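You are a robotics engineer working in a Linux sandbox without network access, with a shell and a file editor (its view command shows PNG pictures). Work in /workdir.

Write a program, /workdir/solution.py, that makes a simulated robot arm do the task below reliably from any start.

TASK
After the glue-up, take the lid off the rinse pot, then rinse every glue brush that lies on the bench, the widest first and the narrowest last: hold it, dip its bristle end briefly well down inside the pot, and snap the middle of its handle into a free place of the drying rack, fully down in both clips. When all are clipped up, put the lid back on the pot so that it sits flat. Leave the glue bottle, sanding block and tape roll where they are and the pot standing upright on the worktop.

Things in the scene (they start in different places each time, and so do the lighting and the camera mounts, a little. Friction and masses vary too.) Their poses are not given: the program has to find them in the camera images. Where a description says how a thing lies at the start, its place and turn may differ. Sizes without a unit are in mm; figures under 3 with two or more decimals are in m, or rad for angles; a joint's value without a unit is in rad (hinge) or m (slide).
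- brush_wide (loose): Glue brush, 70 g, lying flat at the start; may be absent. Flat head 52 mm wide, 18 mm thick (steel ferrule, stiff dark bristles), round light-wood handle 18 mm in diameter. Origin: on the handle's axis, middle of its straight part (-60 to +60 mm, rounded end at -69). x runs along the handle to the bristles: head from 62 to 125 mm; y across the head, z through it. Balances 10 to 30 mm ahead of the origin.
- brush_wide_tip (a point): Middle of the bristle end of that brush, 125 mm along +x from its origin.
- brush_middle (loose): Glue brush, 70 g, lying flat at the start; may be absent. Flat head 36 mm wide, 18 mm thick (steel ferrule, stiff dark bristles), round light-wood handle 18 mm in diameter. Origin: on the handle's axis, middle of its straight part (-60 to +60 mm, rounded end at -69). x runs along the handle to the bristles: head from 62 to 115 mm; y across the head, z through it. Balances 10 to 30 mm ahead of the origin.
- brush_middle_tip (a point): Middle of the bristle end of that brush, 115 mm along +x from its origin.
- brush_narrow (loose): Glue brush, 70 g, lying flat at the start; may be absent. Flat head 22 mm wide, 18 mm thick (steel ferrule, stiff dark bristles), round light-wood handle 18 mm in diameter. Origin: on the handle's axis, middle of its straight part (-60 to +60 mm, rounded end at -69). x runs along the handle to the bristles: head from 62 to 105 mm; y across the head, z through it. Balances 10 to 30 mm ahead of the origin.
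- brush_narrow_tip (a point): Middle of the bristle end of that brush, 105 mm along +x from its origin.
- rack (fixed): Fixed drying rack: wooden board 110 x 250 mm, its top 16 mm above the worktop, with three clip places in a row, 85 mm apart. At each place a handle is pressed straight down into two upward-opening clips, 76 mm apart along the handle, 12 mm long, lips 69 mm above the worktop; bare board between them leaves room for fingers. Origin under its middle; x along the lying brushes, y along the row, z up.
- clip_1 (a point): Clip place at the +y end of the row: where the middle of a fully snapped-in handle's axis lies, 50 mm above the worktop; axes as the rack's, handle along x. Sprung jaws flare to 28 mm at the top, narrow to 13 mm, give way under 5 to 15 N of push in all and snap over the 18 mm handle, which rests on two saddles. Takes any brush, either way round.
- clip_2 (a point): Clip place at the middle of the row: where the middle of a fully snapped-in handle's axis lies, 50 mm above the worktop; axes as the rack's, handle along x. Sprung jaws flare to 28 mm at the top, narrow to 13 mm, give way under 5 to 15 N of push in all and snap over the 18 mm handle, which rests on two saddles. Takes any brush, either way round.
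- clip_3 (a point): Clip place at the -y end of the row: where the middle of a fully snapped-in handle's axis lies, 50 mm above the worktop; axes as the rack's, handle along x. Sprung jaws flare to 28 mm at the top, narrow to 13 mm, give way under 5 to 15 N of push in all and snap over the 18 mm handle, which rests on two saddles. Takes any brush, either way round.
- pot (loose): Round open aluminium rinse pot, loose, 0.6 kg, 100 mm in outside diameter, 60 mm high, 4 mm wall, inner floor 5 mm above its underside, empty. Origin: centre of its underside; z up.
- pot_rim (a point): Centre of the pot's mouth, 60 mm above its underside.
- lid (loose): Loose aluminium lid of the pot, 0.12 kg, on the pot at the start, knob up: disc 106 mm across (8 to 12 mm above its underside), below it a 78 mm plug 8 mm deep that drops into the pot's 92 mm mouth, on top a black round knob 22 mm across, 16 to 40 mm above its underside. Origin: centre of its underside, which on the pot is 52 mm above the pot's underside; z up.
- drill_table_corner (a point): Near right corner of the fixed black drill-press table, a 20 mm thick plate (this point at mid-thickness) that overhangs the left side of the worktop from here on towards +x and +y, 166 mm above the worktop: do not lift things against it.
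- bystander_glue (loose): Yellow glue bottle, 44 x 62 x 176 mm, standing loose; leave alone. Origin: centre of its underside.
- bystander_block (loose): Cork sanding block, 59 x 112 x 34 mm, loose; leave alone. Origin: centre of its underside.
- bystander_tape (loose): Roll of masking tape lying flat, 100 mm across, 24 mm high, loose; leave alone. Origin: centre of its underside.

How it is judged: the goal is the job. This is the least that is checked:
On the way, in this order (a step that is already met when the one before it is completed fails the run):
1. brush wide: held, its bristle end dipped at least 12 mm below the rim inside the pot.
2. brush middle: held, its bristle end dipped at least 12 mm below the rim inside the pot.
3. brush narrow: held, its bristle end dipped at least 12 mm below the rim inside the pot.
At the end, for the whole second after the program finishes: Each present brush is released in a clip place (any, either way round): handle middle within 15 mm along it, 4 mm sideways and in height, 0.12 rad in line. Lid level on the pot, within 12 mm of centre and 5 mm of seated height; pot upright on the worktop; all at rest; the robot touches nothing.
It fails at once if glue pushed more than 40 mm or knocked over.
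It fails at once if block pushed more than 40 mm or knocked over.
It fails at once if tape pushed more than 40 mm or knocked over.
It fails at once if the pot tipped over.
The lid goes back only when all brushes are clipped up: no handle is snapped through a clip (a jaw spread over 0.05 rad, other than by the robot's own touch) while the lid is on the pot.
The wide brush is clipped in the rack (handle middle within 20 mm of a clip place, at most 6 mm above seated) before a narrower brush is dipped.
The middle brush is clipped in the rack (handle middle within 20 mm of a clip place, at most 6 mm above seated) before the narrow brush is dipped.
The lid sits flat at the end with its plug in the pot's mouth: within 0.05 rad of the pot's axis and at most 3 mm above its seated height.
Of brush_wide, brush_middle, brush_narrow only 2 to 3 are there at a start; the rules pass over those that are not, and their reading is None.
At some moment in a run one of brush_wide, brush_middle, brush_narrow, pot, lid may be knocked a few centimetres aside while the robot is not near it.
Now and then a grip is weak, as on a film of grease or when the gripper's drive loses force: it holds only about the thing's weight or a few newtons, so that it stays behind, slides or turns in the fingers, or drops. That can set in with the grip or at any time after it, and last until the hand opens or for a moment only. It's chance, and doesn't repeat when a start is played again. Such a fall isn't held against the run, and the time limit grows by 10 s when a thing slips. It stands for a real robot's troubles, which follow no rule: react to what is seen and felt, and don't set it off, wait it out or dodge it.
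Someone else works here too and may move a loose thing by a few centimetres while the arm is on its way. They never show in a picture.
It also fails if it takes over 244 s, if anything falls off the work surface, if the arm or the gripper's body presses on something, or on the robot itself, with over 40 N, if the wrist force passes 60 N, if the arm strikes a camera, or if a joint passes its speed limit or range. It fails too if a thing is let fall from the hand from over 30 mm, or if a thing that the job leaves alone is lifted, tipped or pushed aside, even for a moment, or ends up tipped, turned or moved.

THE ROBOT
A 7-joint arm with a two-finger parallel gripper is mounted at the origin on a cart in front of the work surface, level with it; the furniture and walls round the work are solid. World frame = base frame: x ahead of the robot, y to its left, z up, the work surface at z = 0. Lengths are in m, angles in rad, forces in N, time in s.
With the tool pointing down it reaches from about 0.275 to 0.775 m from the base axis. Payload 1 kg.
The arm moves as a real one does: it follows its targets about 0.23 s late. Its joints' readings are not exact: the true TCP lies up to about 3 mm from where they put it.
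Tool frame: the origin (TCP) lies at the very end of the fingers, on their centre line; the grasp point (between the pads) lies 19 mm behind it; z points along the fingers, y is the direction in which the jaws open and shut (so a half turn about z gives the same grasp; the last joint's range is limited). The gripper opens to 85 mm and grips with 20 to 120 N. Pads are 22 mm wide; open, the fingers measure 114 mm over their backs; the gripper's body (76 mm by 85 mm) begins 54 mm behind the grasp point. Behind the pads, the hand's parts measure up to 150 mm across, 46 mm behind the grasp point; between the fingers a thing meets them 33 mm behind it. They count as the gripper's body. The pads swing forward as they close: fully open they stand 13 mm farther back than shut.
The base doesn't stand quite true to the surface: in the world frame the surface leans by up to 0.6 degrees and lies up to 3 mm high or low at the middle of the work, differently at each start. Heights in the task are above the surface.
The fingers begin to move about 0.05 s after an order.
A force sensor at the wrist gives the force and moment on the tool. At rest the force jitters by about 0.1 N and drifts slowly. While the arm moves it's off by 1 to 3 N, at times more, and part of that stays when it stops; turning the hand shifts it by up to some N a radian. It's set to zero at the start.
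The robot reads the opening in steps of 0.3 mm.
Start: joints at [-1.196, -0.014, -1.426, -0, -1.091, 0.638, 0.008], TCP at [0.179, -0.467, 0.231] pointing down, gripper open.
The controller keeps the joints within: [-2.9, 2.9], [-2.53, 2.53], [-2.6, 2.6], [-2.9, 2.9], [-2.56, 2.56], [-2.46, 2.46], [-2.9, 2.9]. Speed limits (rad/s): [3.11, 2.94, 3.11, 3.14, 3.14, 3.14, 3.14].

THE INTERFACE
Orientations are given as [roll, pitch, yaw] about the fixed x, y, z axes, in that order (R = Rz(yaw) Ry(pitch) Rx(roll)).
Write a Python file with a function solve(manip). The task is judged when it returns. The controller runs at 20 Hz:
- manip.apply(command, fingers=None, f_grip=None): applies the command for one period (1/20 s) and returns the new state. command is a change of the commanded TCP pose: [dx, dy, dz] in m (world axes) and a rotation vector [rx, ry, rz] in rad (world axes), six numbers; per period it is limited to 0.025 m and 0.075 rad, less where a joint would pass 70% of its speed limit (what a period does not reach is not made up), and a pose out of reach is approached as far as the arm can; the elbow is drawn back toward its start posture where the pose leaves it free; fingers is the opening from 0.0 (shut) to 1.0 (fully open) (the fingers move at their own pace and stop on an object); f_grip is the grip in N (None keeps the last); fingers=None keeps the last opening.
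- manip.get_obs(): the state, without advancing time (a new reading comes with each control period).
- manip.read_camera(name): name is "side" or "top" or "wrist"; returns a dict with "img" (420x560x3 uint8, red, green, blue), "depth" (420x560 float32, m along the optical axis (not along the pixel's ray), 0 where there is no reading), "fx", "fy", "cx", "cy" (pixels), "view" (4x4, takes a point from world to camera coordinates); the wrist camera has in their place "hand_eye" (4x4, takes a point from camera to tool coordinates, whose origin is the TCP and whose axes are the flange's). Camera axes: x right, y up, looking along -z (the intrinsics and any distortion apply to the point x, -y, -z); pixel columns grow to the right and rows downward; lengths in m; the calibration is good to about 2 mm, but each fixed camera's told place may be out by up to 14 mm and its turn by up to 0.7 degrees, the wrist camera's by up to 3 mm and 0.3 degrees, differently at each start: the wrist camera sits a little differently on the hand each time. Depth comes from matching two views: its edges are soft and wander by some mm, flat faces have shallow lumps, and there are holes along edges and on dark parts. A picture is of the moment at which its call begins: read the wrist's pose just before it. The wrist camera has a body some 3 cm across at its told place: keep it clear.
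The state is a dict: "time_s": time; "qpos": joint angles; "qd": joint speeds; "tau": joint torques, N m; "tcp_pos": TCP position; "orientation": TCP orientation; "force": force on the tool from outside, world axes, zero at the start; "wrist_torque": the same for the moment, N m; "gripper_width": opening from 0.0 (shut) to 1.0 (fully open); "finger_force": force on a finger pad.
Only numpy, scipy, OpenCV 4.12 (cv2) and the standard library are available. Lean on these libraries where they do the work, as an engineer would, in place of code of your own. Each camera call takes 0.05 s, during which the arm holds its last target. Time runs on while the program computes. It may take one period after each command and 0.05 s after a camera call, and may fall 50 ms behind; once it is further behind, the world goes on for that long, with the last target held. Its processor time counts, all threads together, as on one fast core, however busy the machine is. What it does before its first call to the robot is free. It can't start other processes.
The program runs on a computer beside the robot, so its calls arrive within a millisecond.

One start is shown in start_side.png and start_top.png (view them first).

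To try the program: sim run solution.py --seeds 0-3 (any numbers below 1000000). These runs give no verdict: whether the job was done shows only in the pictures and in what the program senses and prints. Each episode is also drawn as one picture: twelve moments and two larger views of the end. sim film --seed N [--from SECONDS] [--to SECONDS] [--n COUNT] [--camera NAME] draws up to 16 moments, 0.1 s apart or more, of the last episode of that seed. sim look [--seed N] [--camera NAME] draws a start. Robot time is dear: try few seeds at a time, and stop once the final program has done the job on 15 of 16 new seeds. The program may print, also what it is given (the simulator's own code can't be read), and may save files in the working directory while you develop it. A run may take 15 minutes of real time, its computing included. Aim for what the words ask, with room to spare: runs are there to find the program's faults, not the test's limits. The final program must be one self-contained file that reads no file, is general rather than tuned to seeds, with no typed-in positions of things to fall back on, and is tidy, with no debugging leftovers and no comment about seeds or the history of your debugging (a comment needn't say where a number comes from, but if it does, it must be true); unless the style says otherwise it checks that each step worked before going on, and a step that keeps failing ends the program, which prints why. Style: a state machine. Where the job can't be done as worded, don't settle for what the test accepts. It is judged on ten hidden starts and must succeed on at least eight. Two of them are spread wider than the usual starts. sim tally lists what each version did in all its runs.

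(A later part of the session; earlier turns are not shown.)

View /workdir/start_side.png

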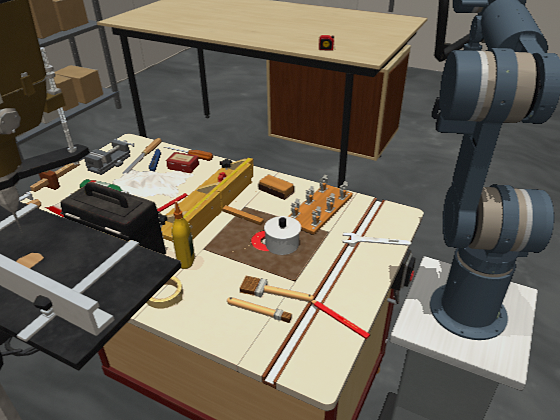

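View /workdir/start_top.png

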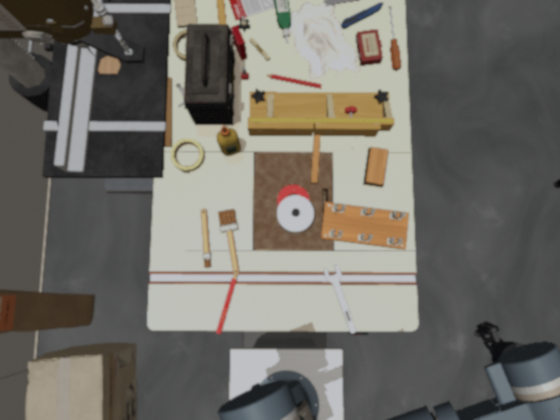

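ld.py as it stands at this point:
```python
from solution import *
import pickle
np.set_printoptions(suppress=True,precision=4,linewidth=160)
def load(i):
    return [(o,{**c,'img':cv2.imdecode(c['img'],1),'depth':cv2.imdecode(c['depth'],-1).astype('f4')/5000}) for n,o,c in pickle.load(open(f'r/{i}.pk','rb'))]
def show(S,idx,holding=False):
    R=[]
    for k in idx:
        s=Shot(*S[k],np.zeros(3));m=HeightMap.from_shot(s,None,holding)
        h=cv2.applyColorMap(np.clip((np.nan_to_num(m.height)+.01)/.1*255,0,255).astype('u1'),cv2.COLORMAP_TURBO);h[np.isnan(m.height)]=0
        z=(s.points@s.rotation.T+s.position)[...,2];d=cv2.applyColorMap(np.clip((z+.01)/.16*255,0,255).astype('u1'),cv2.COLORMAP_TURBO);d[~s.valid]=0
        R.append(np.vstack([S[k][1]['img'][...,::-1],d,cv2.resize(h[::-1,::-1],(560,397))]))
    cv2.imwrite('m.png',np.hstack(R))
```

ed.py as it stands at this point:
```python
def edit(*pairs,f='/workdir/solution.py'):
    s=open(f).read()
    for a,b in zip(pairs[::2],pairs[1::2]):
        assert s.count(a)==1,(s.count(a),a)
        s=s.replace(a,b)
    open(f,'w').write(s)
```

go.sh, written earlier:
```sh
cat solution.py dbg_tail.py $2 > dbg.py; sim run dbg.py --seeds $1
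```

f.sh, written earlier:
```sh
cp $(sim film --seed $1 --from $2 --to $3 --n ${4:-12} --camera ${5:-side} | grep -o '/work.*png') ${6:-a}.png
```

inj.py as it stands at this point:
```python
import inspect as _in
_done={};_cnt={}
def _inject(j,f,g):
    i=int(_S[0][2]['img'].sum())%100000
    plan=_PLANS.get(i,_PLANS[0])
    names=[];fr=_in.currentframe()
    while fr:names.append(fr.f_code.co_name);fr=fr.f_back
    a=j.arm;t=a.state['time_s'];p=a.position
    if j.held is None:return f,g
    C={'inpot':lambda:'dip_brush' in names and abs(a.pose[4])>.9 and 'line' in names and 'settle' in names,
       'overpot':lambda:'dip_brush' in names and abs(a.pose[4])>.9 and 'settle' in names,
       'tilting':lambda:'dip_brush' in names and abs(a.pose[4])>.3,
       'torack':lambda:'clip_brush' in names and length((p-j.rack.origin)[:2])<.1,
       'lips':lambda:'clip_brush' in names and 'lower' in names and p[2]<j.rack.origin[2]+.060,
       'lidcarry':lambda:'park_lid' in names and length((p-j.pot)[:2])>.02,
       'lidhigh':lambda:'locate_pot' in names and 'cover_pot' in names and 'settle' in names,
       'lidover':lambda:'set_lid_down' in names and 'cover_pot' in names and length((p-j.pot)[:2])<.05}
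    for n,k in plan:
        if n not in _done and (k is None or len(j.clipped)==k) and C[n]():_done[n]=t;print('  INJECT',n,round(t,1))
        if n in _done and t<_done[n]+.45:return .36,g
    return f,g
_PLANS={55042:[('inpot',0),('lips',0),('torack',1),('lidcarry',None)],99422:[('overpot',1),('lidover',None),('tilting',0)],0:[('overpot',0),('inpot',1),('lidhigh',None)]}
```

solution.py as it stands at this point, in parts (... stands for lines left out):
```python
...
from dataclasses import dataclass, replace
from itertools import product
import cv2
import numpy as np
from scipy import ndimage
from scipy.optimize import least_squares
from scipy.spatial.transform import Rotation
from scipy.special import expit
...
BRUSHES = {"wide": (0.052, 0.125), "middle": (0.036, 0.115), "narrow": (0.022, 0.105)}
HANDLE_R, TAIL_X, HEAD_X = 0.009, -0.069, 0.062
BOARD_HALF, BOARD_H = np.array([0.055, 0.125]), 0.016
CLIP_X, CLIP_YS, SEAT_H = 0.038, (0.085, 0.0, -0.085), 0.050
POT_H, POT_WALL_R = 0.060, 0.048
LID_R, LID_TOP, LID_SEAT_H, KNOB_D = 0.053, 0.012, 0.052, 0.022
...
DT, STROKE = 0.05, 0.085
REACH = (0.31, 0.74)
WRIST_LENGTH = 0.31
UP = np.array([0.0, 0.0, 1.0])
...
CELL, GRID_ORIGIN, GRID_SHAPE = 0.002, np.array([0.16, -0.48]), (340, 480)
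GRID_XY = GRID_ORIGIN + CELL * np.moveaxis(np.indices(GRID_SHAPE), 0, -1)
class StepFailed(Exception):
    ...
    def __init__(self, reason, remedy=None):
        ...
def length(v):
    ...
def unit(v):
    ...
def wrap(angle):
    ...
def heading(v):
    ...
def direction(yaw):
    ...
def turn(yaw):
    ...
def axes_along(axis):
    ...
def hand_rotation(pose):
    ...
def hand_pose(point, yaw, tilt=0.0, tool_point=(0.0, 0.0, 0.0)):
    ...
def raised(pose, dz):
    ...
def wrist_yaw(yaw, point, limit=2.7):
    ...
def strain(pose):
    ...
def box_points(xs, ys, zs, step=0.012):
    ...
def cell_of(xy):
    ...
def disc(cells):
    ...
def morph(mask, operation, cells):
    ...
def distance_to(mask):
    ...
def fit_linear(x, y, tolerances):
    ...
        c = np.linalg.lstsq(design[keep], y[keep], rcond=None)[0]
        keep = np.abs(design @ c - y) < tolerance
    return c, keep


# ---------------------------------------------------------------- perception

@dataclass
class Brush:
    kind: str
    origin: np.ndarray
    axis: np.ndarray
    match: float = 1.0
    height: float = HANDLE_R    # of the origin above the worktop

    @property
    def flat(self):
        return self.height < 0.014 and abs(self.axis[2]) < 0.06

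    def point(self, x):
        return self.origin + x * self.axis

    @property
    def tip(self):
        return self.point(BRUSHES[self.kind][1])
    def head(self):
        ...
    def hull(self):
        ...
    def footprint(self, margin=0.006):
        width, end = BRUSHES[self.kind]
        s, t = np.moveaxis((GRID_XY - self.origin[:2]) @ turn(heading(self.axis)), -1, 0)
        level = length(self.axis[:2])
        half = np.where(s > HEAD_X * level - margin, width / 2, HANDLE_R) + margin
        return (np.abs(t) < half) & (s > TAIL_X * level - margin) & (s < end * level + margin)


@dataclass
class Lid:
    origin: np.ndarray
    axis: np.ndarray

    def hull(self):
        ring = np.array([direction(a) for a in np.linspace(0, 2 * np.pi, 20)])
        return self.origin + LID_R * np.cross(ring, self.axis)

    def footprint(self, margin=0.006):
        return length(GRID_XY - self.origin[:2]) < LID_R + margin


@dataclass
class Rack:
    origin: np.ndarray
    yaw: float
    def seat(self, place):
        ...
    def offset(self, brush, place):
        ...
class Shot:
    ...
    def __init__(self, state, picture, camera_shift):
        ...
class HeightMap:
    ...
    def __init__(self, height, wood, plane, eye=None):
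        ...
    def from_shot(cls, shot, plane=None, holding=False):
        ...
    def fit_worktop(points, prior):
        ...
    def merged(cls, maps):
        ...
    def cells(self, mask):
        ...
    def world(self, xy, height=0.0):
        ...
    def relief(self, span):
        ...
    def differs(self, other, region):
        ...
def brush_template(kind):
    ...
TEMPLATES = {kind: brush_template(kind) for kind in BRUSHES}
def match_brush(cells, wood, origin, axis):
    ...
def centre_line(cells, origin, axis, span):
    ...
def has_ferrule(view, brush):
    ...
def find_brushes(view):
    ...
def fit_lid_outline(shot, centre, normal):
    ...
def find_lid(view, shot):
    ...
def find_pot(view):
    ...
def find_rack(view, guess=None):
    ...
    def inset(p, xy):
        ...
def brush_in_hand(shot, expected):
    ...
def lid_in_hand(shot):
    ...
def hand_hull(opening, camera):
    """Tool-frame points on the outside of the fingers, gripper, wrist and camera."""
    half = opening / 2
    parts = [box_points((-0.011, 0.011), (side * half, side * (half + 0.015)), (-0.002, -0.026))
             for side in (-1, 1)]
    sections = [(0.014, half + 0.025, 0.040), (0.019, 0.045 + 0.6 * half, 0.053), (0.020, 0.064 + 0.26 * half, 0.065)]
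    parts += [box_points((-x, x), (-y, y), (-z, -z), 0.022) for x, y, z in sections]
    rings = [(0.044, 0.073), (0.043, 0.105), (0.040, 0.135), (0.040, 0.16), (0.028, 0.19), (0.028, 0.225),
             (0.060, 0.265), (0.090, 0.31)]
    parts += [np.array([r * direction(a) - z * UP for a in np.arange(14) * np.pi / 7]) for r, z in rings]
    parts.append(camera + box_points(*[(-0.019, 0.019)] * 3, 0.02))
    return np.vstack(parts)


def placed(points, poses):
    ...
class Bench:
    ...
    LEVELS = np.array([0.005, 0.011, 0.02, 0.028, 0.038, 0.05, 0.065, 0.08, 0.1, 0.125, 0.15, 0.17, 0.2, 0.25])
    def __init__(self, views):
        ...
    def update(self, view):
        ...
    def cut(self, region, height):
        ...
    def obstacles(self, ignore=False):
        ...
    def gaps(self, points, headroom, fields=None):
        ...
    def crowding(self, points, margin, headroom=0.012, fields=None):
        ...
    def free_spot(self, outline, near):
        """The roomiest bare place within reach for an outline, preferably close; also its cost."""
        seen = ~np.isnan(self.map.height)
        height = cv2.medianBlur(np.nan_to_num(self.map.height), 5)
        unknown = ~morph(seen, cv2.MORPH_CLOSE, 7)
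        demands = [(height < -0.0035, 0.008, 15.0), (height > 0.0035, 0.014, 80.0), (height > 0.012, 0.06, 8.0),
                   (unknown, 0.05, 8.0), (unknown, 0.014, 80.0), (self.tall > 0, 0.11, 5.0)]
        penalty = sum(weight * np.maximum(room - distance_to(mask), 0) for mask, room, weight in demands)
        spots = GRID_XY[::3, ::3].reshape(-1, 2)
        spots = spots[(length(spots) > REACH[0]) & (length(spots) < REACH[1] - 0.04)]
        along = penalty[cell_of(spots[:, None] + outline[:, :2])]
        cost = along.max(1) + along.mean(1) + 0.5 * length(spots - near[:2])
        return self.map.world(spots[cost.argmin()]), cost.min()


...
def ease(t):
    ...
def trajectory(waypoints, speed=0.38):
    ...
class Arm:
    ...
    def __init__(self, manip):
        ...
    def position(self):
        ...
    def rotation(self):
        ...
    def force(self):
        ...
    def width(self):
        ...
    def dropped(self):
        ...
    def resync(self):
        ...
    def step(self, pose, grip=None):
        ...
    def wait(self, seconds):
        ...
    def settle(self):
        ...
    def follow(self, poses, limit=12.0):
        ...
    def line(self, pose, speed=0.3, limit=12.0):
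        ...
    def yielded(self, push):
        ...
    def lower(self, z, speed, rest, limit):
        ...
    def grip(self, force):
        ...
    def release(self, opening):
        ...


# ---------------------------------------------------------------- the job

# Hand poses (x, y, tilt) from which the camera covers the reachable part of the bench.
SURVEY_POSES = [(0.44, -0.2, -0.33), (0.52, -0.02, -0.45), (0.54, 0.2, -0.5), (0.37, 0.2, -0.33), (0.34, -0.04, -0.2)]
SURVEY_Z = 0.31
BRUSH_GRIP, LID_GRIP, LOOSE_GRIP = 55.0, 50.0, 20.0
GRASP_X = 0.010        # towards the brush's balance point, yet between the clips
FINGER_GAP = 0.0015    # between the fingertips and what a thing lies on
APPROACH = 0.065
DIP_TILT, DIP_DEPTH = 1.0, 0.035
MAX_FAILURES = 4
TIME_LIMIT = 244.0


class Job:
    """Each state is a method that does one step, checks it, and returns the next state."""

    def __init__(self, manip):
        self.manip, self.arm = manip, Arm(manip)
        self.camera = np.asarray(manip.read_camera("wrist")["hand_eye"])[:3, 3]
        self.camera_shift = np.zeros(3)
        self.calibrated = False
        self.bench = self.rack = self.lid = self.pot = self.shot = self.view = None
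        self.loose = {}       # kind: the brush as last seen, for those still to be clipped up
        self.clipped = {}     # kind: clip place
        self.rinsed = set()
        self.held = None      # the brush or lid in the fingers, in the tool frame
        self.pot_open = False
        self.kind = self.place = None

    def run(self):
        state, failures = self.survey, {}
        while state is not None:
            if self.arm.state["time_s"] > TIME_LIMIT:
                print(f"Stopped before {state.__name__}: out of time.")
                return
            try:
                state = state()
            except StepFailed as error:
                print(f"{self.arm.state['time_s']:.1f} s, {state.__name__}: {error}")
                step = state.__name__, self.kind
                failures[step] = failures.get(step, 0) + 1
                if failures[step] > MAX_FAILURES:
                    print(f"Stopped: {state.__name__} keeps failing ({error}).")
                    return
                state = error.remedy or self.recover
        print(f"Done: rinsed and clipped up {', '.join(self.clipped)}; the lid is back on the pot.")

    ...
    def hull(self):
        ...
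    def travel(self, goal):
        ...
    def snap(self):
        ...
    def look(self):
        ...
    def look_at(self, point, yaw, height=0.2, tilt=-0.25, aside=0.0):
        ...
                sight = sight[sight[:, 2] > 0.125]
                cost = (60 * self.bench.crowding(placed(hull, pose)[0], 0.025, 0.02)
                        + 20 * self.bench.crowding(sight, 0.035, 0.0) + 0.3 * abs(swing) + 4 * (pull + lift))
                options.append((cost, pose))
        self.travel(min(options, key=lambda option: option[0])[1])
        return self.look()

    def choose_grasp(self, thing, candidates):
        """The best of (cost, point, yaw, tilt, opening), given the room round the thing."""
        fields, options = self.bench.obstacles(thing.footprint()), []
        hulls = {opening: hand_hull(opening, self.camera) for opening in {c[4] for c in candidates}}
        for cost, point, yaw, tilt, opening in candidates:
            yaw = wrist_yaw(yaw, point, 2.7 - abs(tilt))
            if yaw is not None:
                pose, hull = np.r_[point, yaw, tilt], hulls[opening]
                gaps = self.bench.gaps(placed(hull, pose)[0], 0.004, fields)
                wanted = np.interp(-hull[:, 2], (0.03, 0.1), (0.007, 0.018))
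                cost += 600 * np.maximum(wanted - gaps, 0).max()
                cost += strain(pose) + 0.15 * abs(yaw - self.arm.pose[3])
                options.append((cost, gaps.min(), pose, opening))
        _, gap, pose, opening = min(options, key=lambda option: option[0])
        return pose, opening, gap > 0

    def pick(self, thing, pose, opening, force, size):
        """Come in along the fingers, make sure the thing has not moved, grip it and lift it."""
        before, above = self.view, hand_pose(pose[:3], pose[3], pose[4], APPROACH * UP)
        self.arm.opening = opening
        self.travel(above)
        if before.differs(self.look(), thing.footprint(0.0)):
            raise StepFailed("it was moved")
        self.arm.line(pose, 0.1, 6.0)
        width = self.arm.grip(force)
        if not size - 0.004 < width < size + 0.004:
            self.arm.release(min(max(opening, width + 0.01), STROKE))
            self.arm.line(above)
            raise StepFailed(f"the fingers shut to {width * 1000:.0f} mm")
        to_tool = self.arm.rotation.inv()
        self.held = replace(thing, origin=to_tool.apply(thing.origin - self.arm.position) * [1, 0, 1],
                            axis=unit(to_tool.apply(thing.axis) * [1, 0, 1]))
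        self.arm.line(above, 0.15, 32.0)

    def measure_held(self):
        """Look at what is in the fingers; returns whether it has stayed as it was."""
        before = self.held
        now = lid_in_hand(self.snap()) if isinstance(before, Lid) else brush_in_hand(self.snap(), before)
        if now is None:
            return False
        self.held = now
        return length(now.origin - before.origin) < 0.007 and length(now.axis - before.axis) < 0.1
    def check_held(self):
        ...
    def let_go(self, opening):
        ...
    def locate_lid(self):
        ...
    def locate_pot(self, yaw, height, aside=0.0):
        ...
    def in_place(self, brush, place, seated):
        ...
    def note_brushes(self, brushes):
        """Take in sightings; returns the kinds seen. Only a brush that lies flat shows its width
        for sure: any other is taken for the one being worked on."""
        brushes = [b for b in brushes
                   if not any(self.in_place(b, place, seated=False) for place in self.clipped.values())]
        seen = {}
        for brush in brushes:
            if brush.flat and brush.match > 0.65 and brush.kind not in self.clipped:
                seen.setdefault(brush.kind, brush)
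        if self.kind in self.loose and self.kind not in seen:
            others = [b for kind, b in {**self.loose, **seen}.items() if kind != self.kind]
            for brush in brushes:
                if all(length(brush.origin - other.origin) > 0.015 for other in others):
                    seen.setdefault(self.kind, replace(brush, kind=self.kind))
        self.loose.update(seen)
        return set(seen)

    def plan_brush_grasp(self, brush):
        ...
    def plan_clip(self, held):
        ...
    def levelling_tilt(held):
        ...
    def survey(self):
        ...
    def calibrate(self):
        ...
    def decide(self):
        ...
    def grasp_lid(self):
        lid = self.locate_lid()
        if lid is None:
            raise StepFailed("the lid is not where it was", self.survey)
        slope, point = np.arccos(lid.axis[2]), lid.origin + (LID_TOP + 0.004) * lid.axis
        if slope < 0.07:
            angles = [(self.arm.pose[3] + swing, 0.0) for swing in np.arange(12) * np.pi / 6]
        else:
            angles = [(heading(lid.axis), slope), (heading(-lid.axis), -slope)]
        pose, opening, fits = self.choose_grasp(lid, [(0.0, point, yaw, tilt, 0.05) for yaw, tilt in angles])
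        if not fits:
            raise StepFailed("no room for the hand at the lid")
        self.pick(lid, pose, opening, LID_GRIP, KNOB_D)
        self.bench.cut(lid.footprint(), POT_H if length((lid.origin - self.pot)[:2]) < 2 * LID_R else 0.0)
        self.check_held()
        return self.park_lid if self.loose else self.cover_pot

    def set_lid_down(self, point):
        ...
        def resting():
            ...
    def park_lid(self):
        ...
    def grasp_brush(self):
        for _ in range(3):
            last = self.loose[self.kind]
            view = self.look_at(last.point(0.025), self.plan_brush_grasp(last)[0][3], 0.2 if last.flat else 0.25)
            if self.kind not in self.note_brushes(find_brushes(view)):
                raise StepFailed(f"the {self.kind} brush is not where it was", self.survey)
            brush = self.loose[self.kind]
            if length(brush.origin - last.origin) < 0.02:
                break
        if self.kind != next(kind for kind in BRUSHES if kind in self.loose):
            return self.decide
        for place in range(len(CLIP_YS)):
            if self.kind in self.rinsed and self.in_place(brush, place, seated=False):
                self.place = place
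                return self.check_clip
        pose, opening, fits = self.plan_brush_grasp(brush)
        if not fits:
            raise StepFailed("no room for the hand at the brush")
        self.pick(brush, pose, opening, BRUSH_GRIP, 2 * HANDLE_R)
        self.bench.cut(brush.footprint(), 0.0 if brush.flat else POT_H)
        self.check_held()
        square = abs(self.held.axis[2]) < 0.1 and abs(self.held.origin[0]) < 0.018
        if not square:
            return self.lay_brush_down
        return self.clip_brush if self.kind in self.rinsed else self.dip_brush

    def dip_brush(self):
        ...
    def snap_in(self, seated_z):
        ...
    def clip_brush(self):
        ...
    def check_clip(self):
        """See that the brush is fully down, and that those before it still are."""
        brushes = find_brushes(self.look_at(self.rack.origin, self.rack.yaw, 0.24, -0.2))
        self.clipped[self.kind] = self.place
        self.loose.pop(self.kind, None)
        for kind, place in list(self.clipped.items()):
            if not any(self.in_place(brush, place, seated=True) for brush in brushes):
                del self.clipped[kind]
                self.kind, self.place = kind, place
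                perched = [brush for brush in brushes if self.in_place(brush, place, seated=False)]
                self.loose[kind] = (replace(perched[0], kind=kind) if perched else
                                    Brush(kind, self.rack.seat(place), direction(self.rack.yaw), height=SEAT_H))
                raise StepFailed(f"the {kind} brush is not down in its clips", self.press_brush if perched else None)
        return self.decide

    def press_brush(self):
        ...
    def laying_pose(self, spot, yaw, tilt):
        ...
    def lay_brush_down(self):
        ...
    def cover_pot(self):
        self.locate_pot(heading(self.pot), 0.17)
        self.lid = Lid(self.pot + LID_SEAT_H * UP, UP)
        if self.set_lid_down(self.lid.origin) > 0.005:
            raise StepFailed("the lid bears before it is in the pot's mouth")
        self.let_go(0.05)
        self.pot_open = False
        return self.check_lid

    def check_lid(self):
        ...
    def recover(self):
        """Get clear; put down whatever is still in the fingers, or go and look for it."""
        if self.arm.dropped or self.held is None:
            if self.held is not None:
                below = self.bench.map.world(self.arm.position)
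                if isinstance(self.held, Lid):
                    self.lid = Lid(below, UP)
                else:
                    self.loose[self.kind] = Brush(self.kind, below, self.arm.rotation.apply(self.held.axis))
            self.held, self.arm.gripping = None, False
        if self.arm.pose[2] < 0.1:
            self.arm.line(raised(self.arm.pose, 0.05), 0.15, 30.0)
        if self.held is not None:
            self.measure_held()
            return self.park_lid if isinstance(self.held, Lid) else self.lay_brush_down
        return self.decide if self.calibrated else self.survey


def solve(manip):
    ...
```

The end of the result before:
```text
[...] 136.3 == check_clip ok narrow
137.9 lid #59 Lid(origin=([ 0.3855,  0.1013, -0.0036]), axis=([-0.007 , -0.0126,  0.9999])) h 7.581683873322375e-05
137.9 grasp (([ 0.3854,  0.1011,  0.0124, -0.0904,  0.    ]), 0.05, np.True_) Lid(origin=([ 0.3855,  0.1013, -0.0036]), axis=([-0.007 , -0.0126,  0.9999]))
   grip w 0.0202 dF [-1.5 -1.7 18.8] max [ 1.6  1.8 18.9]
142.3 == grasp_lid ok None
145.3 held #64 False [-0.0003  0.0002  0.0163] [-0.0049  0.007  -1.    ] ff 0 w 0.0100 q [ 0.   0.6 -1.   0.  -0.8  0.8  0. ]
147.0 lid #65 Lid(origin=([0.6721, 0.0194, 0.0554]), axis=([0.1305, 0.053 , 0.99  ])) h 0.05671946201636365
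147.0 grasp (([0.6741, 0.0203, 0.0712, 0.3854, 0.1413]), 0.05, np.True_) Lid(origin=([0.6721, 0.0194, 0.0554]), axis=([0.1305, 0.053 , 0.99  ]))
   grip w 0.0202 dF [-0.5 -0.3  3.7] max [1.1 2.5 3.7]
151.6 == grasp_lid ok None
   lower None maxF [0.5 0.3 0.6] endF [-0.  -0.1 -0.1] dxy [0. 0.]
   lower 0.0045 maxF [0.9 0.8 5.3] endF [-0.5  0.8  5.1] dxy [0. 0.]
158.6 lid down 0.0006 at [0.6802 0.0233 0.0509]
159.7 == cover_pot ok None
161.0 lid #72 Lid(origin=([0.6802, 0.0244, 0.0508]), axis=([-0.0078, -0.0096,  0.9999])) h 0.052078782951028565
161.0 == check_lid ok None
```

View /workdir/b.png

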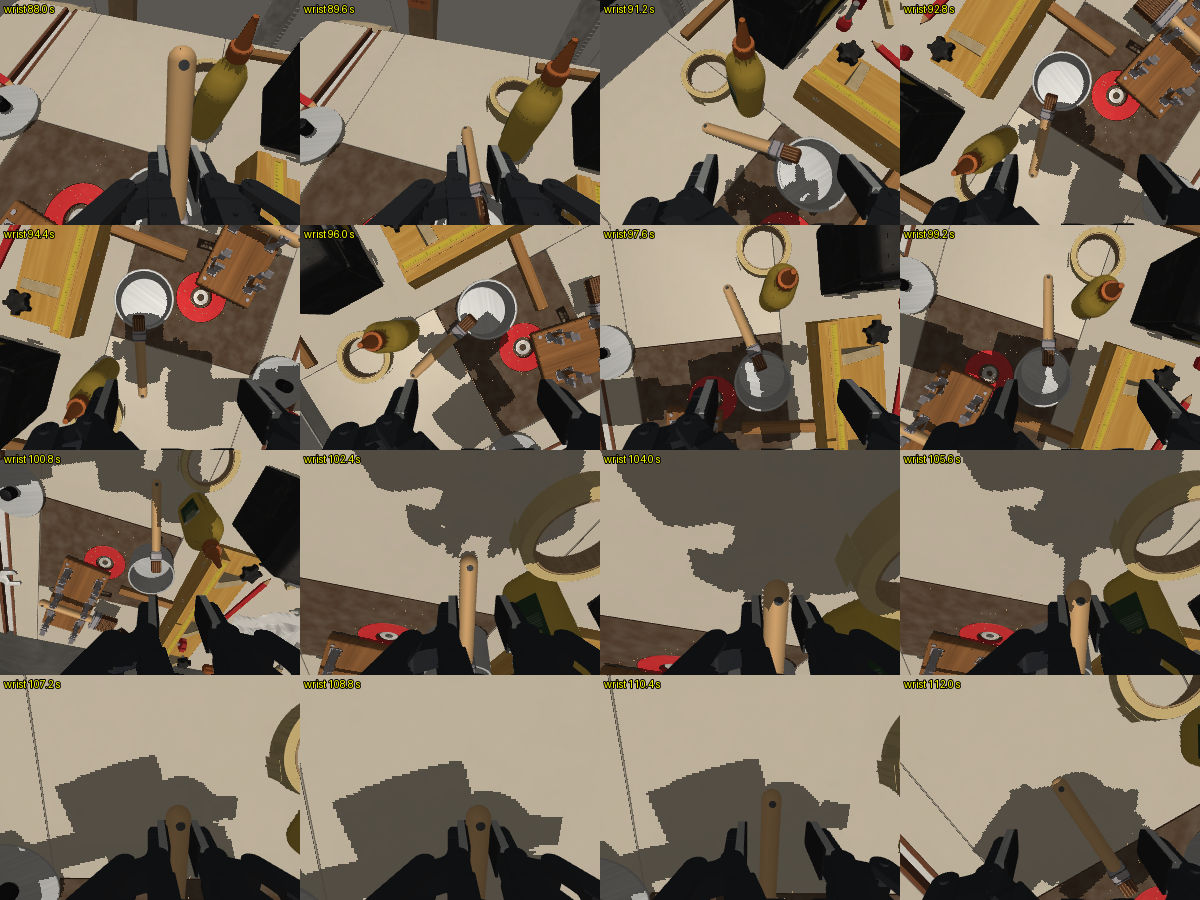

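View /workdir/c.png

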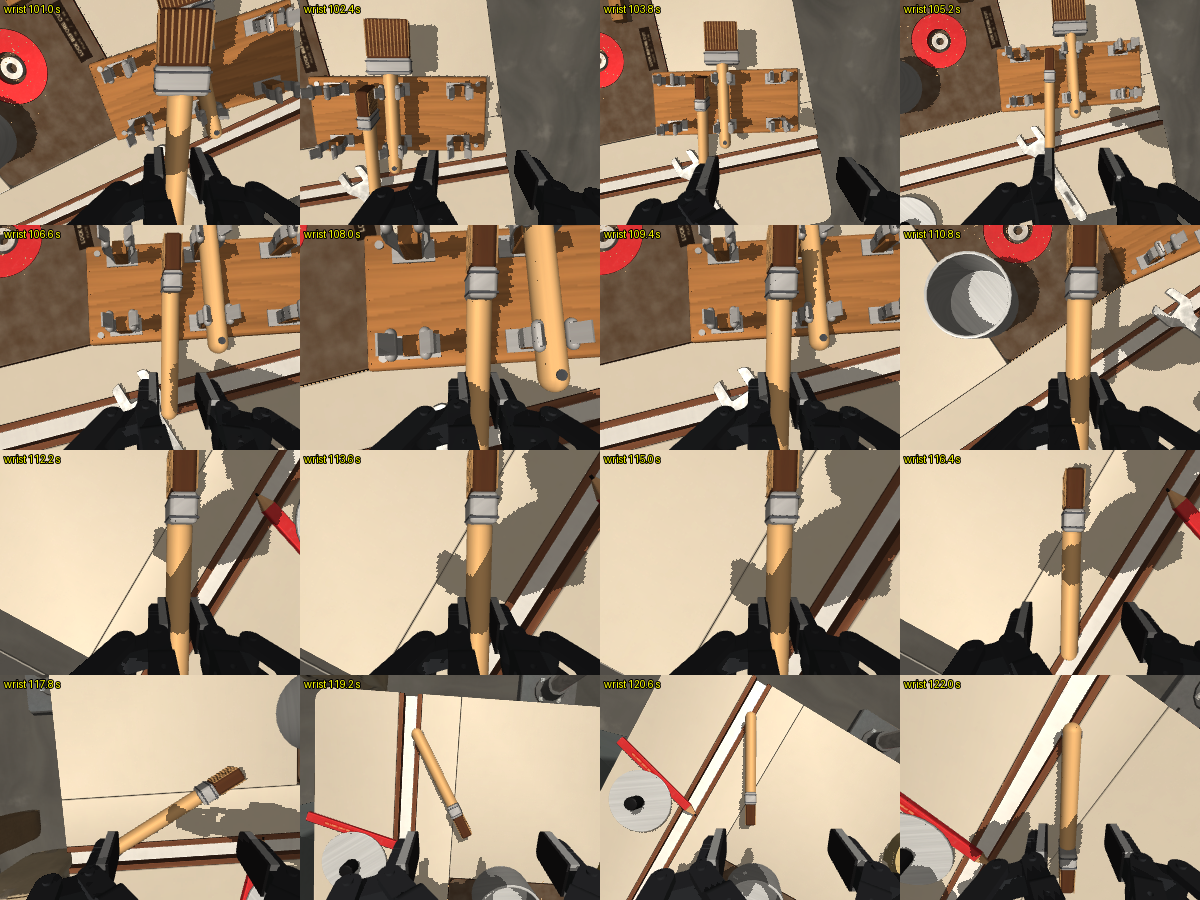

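```bash
cd /workdir; python3 - <<'E'
from ld import *
S=load(42533)
for w in (.044,):
  P=[]
  for o,c in S:
    if abs(o['gripper_width']*.085-w)<.002:
        s=Shot(o,c,np.array([.0015,.0012,.002]));P.append(s.points[morph(s.fingers,cv2.MORPH_ERODE,3)])
  P=np.vstack(P)
  for z in np.arange(-.005,.08,.005):
    p=P[(-P[:,2]>z)&(-P[:,2]<z+.005)&(P[:,1]<0)]
    if len(p)>20:print(round(z,3),len(p),np.percentile(-p[:,1],[1,99])-w/2,np.percentile(p[:,0],98).round(4))
E
```

```text
0.005 261 [-0.0007  0.0117] 0.0108
0.01 706 [-0.0003  0.0124] 0.0111
0.015 899 [-0.0003  0.0127] 0.0111
0.02 907 [-0.0001  0.0124] 0.0111
0.025 933 [-0.0002  0.0227] 0.011
0.03 967 [-0.0005  0.025 ] 0.0111
0.035 1034 [-0.0006  0.0279] 0.0112
0.04 1114 [-0.0007  0.0351] 0.0129
0.045 3004 [-0.0002  0.0315] 0.0135
0.05 7103 [-0.0006  0.0306] 0.0131
0.055 8606 [-0.0014  0.0318] 0.0123
0.06 3480 [-0.0051  0.0358] 0.0152
0.065 5372 [-0.0061  0.0356] 0.0172
0.07 4683 [-0.0076  0.0353] 0.0175
0.075 1150 [-0.0082  0.0038] 0.0178
```

```bash
cd /workdir; python3 - <<'E'
from ed import edit
s=open('solution.py').read()
cut=lambda a,b:s[s.index(a):s.index(b)]
edit(cut("    sections = [","    parts += [box_points((-x"),'''    sections = [(0.012, half + 0.025, 0.028), (0.014, half + 0.035, 0.041), (0.018, 0.045 + 0.6 * half, 0.053),
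                (0.020, 0.064 + 0.26 * half, 0.065)]
''',
"55.0, 50.0, 20.0","48.0, 36.0, 20.0",
"(length(spots) > REACH[0]) &","(length(spots) > REACH[0] + 0.04) &",
"self.height < 0.014 and abs(self.axis[2]) < 0.06","self.height < 0.012 and abs(self.axis[2]) < 0.045",
"self.locate_pot(heading(self.pot), 0.17)","self.locate_pot(heading(self.pot), 0.15)",
'''["time_s"] > TIME_LIMIT:''','''["time_s"] > TIME_LIMIT + SLIP_ALLOWANCE * sum(failures.values()):''',
"TIME_LIMIT = 244.0","TIME_LIMIT, SLIP_ALLOWANCE = 244.0, 10.0",
cut('''        if self.kind in self.loose and self.kind not in seen:''',"        self.loose.update(seen)"),
'''        for brush in sorted(brushes, key=lambda b: b.kind != self.kind):
            kind = self.kind if self.kind in self.loose and self.kind not in seen else brush.kind
            others = [other for name, other in {**self.loose, **seen}.items() if name != kind]
            if (kind not in seen and kind not in self.clipped and (kind == self.kind or brush.match > 0.65)
                    and all(length(brush.origin - other.origin) > 0.015 for other in others)):
                seen[kind] = replace(brush, kind=kind)
''',
"any other is taken for the one being worked on.","any other is taken for the one being worked on, if that is missing.",
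cut("    def choose_grasp","        width = self.arm.grip(force)"),'''    def choose_grasp(self, thing, candidates):
        """The best of (cost, point, yaw, tilt, opening), given the room round the thing.
        At a pinch the hand may nudge the job's own loose things, but nothing else."""
        movable = thing.footprint() | (length(GRID_XY - self.pot[:2]) < LID_R + 0.006)
        for other in [self.lid, *self.loose.values()]:
            movable |= other.footprint()
        everything, solid = self.bench.obstacles(thing.footprint()), self.bench.obstacles(movable)
        hulls = {opening: hand_hull(opening, self.camera) for opening in {c[4] for c in candidates}}
        options = []
        for cost, point, yaw, tilt, opening in candidates:
            yaw = wrist_yaw(yaw, point, 2.7 - abs(tilt))
            if yaw is not None:
                pose, hull = np.r_[point, yaw, tilt], hulls[opening]
                points = placed(hull, pose)[0]
                gaps = self.bench.gaps(points, 0.004, everything)
                fits = gaps.min() > -0.009 and self.bench.gaps(points, 0.004, solid).min() > 0
                wanted = np.interp(-hull[:, 2], (0.04, 0.1), (0.006, 0.018))
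                cost += 600 * np.maximum(wanted - gaps, 0).max() + strain(pose) + 0.15 * abs(yaw - self.arm.pose[3])
                options.append((cost + 100 * (not fits), Grasp(pose, opening, fits)))
        grasp = min(options, key=lambda option: option[0])[1]
        for back in np.arange(0.0, APPROACH - 0.01, 0.005):
            points = placed(hulls[grasp.opening], grasp.backed_off(back))
            if self.bench.gaps(points, 0.004, everything).min() < 0.003:
                grasp.tight = back + 0.008
        return grasp

    def pick(self, thing, grasp, force, size):
        """Come in along the fingers, make sure the thing has not moved, grip it and lift it."""
        before, above = self.view, grasp.backed_off(APPROACH)
        self.arm.opening = grasp.opening
        self.travel(above)
        if before.differs(self.look(), thing.footprint(0.0)):
            raise StepFailed("it was moved")
        self.arm.line(grasp.backed_off(grasp.tight), 0.1, 6.0)
        if grasp.tight:
            self.arm.line(grasp.pose, 0.008, 10.0)
''',"max(opening, width + 0.01)","max(grasp.opening, width + 0.01)",
'''class Job:''','''@dataclass
class Grasp:
    pose: np.ndarray
    opening: float
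    fits: bool
    tight: float = 0.0    # the last stretch of the approach, on which the hand may touch something

    def backed_off(self, distance):
        return hand_pose(self.pose[:3], *self.pose[3:], distance * UP)


class Job:''',
'''        pose, opening, fits = self.choose_grasp(lid,''','''        grasp = self.choose_grasp(lid,''',
'''        if not fits:
            raise StepFailed("no room for the hand at the lid")
        self.pick(lid, pose, opening,''','''        if not grasp.fits:
            raise StepFailed("no room for the hand at the lid")
        self.pick(lid, grasp,''',
"self.plan_brush_grasp(last)[0][3]","self.plan_brush_grasp(last).pose[3]",
'''        pose, opening, fits = self.plan_brush_grasp(brush)
        if not fits:
            raise StepFailed("no room for the hand at the brush")
        self.pick(brush, pose, opening,''','''        self.lid = find_lid(view, self.shot) or self.lid
        pot = find_pot(view)
        self.pot = self.pot if pot is None else pot
        grasp = self.plan_brush_grasp(brush)
        if grasp.tight and length((self.lid.origin - brush.origin)[:2]) < LID_R + 0.035:
            raise StepFailed("the lid is in the way", self.grasp_lid)
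        if not grasp.fits:
            raise StepFailed("no room for the hand at the brush")
        self.pick(brush, grasp,''',
'''        self.clipped[self.kind] = self.place
        self.loose.pop(self.kind, None)
''','''        if self.kind is not None:
            self.clipped[self.kind] = self.place
            del self.loose[self.kind]
''',
'''its clips", self.press_brush if perched else None)
        return self.decide''','''its clips",
                                 self.press_brush if perched and self.pot_open else None)
        return self.decide if self.pot_open else self.check_lid''',
'''        self.pot_open = False
        return self.check_lid''','''        self.pot_open = False
        return self.check_clip''',
'''        if self.arm.dropped or self.held is None:
            if self.held is not None:
                below = self.bench.map.world(self.arm.position)
                if isinstance(self.held, Lid):
                    self.lid = Lid(below, UP)
                else:
                    self.loose[self.kind] = Brush(self.kind, below, self.arm.rotation.apply(self.held.axis))
''','''        self.arm.wait(0.3)
        if self.arm.dropped:
            below = self.bench.map.world(self.arm.position)
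            if isinstance(self.held, Lid):
                self.lid = Lid(below, UP)
            else:
                axis = direction(heading(self.arm.rotation.apply(self.held.axis)))
                self.loose[self.kind] = Brush(self.kind, below + HANDLE_R * UP, axis)
''')
s=open('inj.py').read()
s=s[:s.index('_PLANS={')].replace("p[2]<j.rack.origin[2]+.060","p[2]<j.rack.origin[2]+.063").replace("t<_done[n]+.45","(t<_done[n]+.45 or n=='lips' and t<_done[n]+8)")+"_PLANS={0:[('lips',0),('torack',1),('overpot',2)]}\n"
open('inj.py','w').write(s)
E
mv r/* old; sh go.sh 4-7 inj.py; grep -h -B2 -A3 "== press" r/*.txt | cut -c1-200;  grep -h "tight=np" r/*.txt | cut -c1-200
```

```text
seed 4: ran (96.52 s, 2.92 s of it while the program computed)
  peaks (forces smoothed over 0.04 s; joint_speed as a share of its limit): {'wrist_N': 15.76, 'joint_speed': 0.51}
  printed:
       [('narrow', [0.581, 0.208, 0.006], 0.94), ('middle', [0.424, 0.33, 0.008], 0.92), ('wide', [0.592, 0.092, 0.005], 0.9)]
      INJECT lips 53.8
    60.9 s, check_clip: the wide brush is not down in its clips
      INJECT torack 87.2
    88.3 s, clip_brush: it slipped out of the fingers
    91.0 s, grasp_brush: no room for the hand at the brush
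    92.0 s, grasp_brush: no room for the hand at the brush
    92.9 s, grasp_brush: no room for the hand at the brush
    93.8 s, grasp_brush: no room for the hand at the brush
    94.7 s, grasp_brush: no room for the hand at the brush
    Stopped: grasp_brush keeps failing (no room for the hand at the brush).
    id 90877 end 94.7 qmax [1.2  1.01 2.04 0.88 1.38 1.28 2.09]
seed 5: ran (103.04 s, 3.59 s of it while the program computed)
  peaks (forces smoothed over 0.04 s; joint_speed as a share of its limit): {'wrist_N': 15.7, 'joint_speed': 0.5}; upsets: ['lid knocked at 50.3 s']
  printed:
       [('narrow', [0.428, 0.33, 0.012], 0.9), ('wide', [0.402, 0.251, 0.011], 0.88), ('middle', [0.403, 0.164, 0.009], 0.88)]
      INJECT lips 52.8
    59.6 s, check_clip: the wide brush is not down in its clips
      INJECT torack 93.4
    94.5 s, clip_brush: it slipped out of the fingers
    97.4 s, grasp_brush: no room for the hand at the brush
    98.4 s, grasp_brush: no room for the hand at the brush
    99.3 s, grasp_brush: no room for the hand at the brush
    100.3 s, grasp_brush: no room for the hand at the brush
    101.2 s, grasp_brush: no room for the hand at the brush
    Stopped: grasp_brush keeps failing (no room for the hand at the brush).
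    id 62765 end 101.2 qmax [1.2  0.9  2.01 0.81 1.38 1.25 1.66]
seed 6: ran (81.68 s, 2.48 s of it while the program computed)
  peaks (forces smoothed over 0.04 s; joint_speed as a share of its limit): {'wrist_N': 18.09, 'joint_speed': 0.51}; upsets: ['brush_wide knocked at 17.7 s']
  printed:
       [('wide', [0.567, 0.202, 0.013], 0.82), ('narrow', [0.514, 0.256, 0.014], 0.79), ('middle', [0.5, 0.314, 0.015], 0.79)]
    44.0 s, grasp_brush: bumped into something
    53.1 s, grasp_brush: bumped into something
    62.2 s, grasp_brush: bumped into something
    71.2 s, grasp_brush: bumped into something
    80.3 s, grasp_brush: bumped into something
    Stopped: grasp_brush keeps failing (bumped into something).
    id 56554 end 80.3 qmax [1.2  0.69 2.03 0.26 1.38 0.75 1.6 ]
seed 7: ran (188.59 s, 3.94 s of it while the program computed)
  peaks (forces smoothed over 0.04 s; joint_speed as a share of its limit): {'wrist_N': 16.29, 'joint_speed': 0.63}; upsets: ['brush_narrow knocked at 27.1 s']
  printed:
       [('narrow', [0.416, 0.171, 0.011], 0.93), ('wide', [0.412, 0.325, 0.013], 0.92), ('middle', [0.385, 0.236, 0.012], 0.92)]
      INJECT lips 56.1
    63.0 s, check_clip: the wide brush is not down in its clips
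      INJECT torack 88.7
    89.8 s, clip_brush: it slipped out of the fingers
    112.8 s, grasp_brush: it slipped out of the fingers
      INJECT overpot 142.1
    142.7 s, dip_brush: it has shifted in the fingers
    Done: rinsed and clipped up wide, middle, narrow; the lid is back on the pot.
    id 33483 end 186.8 qmax [1.2  0.84 2.37 0.75 1.38 0.91 2.29]
seed 4 drawn, picture: /workdir/pics/film_30_4.png
seed 5 drawn, picture: /workdir/pics/film_30_5.png
seed 6 drawn, picture: /workdir/pics/film_30_6.png
seed 7 drawn, picture: /workdir/pics/film_30_7.png
4 run
   lower None maxF [1.5 0.8 5.5] endF [-1.2  0.6  4.4] dxy [0. 0.] Fz [0 0 0 0 0 0 0 0 4 5 5 5 5 3 0 6 4]
   lower 0.0044 maxF [ 4.3  0.9 16.1] endF [-4.1  0.7 16. ] dxy [-0.  0.] Fz [ 3  1  0  0  0  0  0  0  0  2  5  8 10 13 16 16 16]
69.9 == press_brush ok wide
   place 0 #28 wide 0.76 [-0.0013 -0.0012  0.0001  0.0054] True
71.2 == check_clip ok wide
71.2 grasp Grasp(pose=array([0.3962, 0.2342, 0.0058, 0.0882, 0.    ]), opening=0.044, fits=np.True_, tight=0.0) Brush(kind='middle', origin=array([0.3863, 0.2333, 0.011 ]), axis=array([ 0.9961,  0.088
--
   lower None maxF [1.7 0.5 5.9] endF [-0.3  0.1  4.8] dxy [0. 0.] Fz [0 0 0 0 1 0 0 0 1 3 5 5 5 4 2 6 5 5]
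   lower 0.0036 maxF [ 4.1  0.9 15.4] endF [-4.   0.9 15.4] dxy [-0.  0.] Fz [ 5  4  3  1  0  0  0  0  0  0  0  2  4  8 10 12 15 15 15]
68.0 == press_brush ok wide
   place 0 #28 wide 0.71 [0.0024 0.0002 0.0007 0.0064] True
69.3 == check_clip ok wide
69.3 grasp Grasp(pose=array([ 0.4341,  0.3297,  0.0072, -0.0161,  0.    ]), opening=0.044, fits=np.True_, tight=0.0) Brush(kind='middle', origin=array([0.4241, 0.3299, 0.0077]), axis=array([ 0.9999, -
90.1 grasp Grasp(pose=array([ 0.4974, -0.2318, -0.0021, -0.1226,  0.    ]), opening=0.029, fits=np.False_, tight=np.float64(0.028)) Brush(kind='middle', origin=array([ 0.4875, -0.2306,  0.0054]), axis
91.3 grasp Grasp(pose=array([ 0.418 , -0.1923,  0.0123, -0.1348, -0.3274]), opening=0.029, fits=np.True_, tight=np.float64(0.013000000000000001)) Brush(kind='middle', origin=array([ 0.4588, -0.1978,  
36.4 grasp Grasp(pose=array([0.5441, 0.2357, 0.0042, 0.7919, 0.    ]), opening=0.044, fits=np.True_, tight=np.float64(0.028)) Brush(kind='wide', origin=array([0.575 , 0.267 , 0.0117]), axis=array([-0.
37.7 grasp Grasp(pose=array([0.5441, 0.236 , 0.0042, 0.7872, 0.    ]), opening=0.044, fits=np.True_, tight=np.float64(0.028)) Brush(kind='wide', origin=array([0.5751, 0.2672, 0.0116]), axis=array([-0.
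45.2 grasp Grasp(pose=array([ 0.5816,  0.2736,  0.0081,  0.7872, -0.38  ]), opening=0.044, fits=np.True_, tight=np.float64(0.028)) Brush(kind='wide', origin=array([0.5751, 0.2672, 0.0116]), axis=array
46.6 grasp Grasp(pose=array([0.5443, 0.2365, 0.0042, 0.7869, 0.    ]), opening=0.044, fits=np.True_, tight=np.float64(0.028)) Brush(kind='wide', origin=array([0.5753, 0.2677, 0.0116]), axis=array([-0.
54.3 grasp Grasp(pose=array([ 0.57  ,  0.2623,  0.0065,  0.7869, -0.22  ]), opening=0.044, fits=np.True_, tight=np.float64(0.028)) Brush(kind='wide', origin=array([0.5753, 0.2677, 0.0116]), axis=array
55.7 grasp Grasp(pose=array([0.5439, 0.2362, 0.0042, 0.7851, 0.    ]), opening=0.044, fits=np.True_, tight=np.float64(0.028)) Brush(kind='wide', origin=array([0.5751, 0.2673, 0.0116]), axis=array([-0.
63.4 grasp Grasp(pose=array([ 0.5697,  0.2619,  0.0065,  0.7851, -0.22  ]), opening=0.044, fits=np.True_, tight=np.float64(0.028)) Brush(kind='wide', origin=array([0.5751, 0.2673, 0.0116]), axis=array
64.6 grasp Grasp(pose=array([0.5431, 0.236 , 0.0042, 0.7801, 0.    ]), opening=0.044, fits=np.True_, tight=np.float64(0.028)) Brush(kind='wide', origin=array([0.5744, 0.267 , 0.0115]), axis=array([-0.
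72.4 grasp Grasp(pose=array([ 0.569 ,  0.2616,  0.0065,  0.7801, -0.22  ]), opening=0.044, fits=np.True_, tight=np.float64(0.028)) Brush(kind='wide', origin=array([0.5744, 0.267 , 0.0115]), axis=array
73.7 grasp Grasp(pose=array([0.5441, 0.236 , 0.0042, 0.7902, 0.    ]), opening=0.044, fits=np.True_, tight=np.float64(0.028)) Brush(kind='wide', origin=array([0.5751, 0.2673, 0.0115]), axis=array([-0.
94.8 grasp Grasp(pose=array([ 0.5448, -0.1114, -0.0017, -0.103 ,  0.    ]), opening=0.029, fits=np.False_, tight=np.float64(0.028)) Brush(kind='middle', origin=array([ 0.5348, -0.1104,  0.0058]), axis
96.1 grasp Grasp(pose=array([ 0.4665, -0.0437,  0.0124, -0.2333, -0.004 ]), opening=0.044, fits=np.False_, tight=np.float64(0.058)) Brush(kind='middle', origin=array([ 0.5102, -0.0541,  0.0236]), axis
97.4 grasp Grasp(pose=array([ 0.4652, -0.0435,  0.0121, -0.2301, -0.0004]), opening=0.029, fits=np.False_, tight=np.float64(0.033)) Brush(kind='middle', origin=array([ 0.509 , -0.0538,  0.0231]), axis
98.0 grasp Grasp(pose=array([ 0.4652, -0.0435,  0.0121, -0.2301, -0.0004]), opening=0.029, fits=np.False_, tight=np.float64(0.033)) Brush(kind='middle', origin=array([ 0.509 , -0.0538,  0.0231]), axis
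98.4 grasp Grasp(pose=array([ 0.4652, -0.0434,  0.0122, -0.2344,  0.0002]), opening=0.029, fits=np.False_, tight=np.float64(0.033)) Brush(kind='middle', origin=array([ 0.509 , -0.0538,  0.0232]), axis
98.9 grasp Grasp(pose=array([ 0.4652, -0.0434,  0.0122, -0.2344,  0.0002]), opening=0.029, fits=np.False_, tight=np.float64(0.033)) Brush(kind='middle', origin=array([ 0.509 , -0.0538,  0.0232]), axis
99.3 grasp Grasp(pose=array([ 0.465 , -0.0434,  0.0122, -0.2352, -0.0011]), opening=0.029, fits=np.False_, tight=np.float64(0.033)) Brush(kind='middle', origin=array([ 0.5088, -0.0539,  0.0233]), axis
100.0 grasp Grasp(pose=array([ 0.465 , -0.0434,  0.0122, -0.2352, -0.0011]), opening=0.029, fits=np.False_, tight=np.float64(0.033)) Brush(kind='middle', origin=array([ 0.5088, -0.0539,  0.0233]), axi
100.3 grasp Grasp(pose=array([ 0.4653, -0.0432,  0.0122, -0.2373,  0.0006]), opening=0.029, fits=np.False_, tight=np.float64(0.033)) Brush(kind='middle', origin=array([ 0.509 , -0.0538,  0.0231]), axi
100.9 grasp Grasp(pose=array([ 0.4653, -0.0432,  0.0122, -0.2373,  0.0006]), opening=0.029, fits=np.False_, tight=np.float64(0.033)) Brush(kind='middle', origin=array([ 0.509 , -0.0538,  0.0231]), axi
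101.2 grasp Grasp(pose=array([ 0.4648, -0.0435,  0.0122, -0.23  , -0.0004]), opening=0.029, fits=np.False_, tight=np.float64(0.023)) Brush(kind='middle', origin=array([ 0.5086, -0.0537,  0.0232]), axi
88.6 grasp Grasp(pose=array([ 0.5187, -0.1933,  0.0036, -0.1868,  0.    ]), opening=0.029, fits=np.False_, tight=np.float64(0.028)) Brush(kind='middle', origin=array([ 0.5089, -0.1915,  0.0112]), axis
89.8 grasp Grasp(pose=array([ 0.522 , -0.141 ,  0.018 ,  0.0559,  0.0018]), opening=0.029, fits=np.False_, tight=np.float64(0.058)) Brush(kind='middle', origin=array([ 0.512 , -0.1415,  0.029 ]), axis
91.0 grasp Grasp(pose=array([ 0.5199, -0.1409,  0.0173,  0.0628, -0.0006]), opening=0.029, fits=np.False_, tight=np.float64(0.058)) Brush(kind='middle', origin=array([ 0.51  , -0.1415,  0.0283]), axis
91.6 grasp Grasp(pose=array([ 0.5199, -0.1409,  0.0173,  0.0628, -0.0006]), opening=0.029, fits=np.False_, tight=np.float64(0.058)) Brush(kind='middle', origin=array([ 0.51  , -0.1415,  0.0283]), axis
92.0 grasp Grasp(pose=array([ 0.52  , -0.1411,  0.0172,  0.0661, -0.001 ]), opening=0.029, fits=np.False_, tight=np.float64(0.058)) Brush(kind='middle', origin=array([ 0.51  , -0.1418,  0.0282]), axis
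92.5 grasp Grasp(pose=array([ 0.52  , -0.1411,  0.0172,  0.0661, -0.001 ]), opening=0.029, fits=np.False_, tight=np.float64(0.058)) Brush(kind='middle', origin=array([ 0.51  , -0.1418,  0.0282]), axis
92.9 grasp Grasp(pose=array([ 0.5201, -0.1411,  0.0173,  0.0647, -0.002 ]), opening=0.029, fits=np.False_, tight=np.float64(0.058)) Brush(kind='middle', origin=array([ 0.5101, -0.1417,  0.0283]), axis
93.4 grasp Grasp(pose=array([ 0.5201, -0.1411,  0.0173,  0.0647, -0.002 ]), opening=0.029, fits=np.False_, tight=np.float64(0.058)) Brush(kind='middle', origin=array([ 0.5101, -0.1417,  0.0283]), axis
93.8 grasp Grasp(pose=array([ 0.521 , -0.1407,  0.0173,  0.0599, -0.0009]), opening=0.029, fits=np.False_, tight=np.float64(0.058)) Brush(kind='middle', origin=array([ 0.511 , -0.1413,  0.0283]), axis
94.3 grasp Grasp(pose=array([ 0.521 , -0.1407,  0.0173,  0.0599, -0.0009]), opening=0.029, fits=np.False_, tight=np.float64(0.058)) Brush(kind='middle', origin=array([ 0.511 , -0.1413,  0.0283]), axis
94.7 grasp Grasp(pose=array([ 0.5206, -0.1407,  0.0172,  0.0676,  0.0006]), opening=0.029, fits=np.False_, tight=np.float64(0.058)) Brush(kind='middle', origin=array([ 0.5107, -0.1414,  0.0282]), axis
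```

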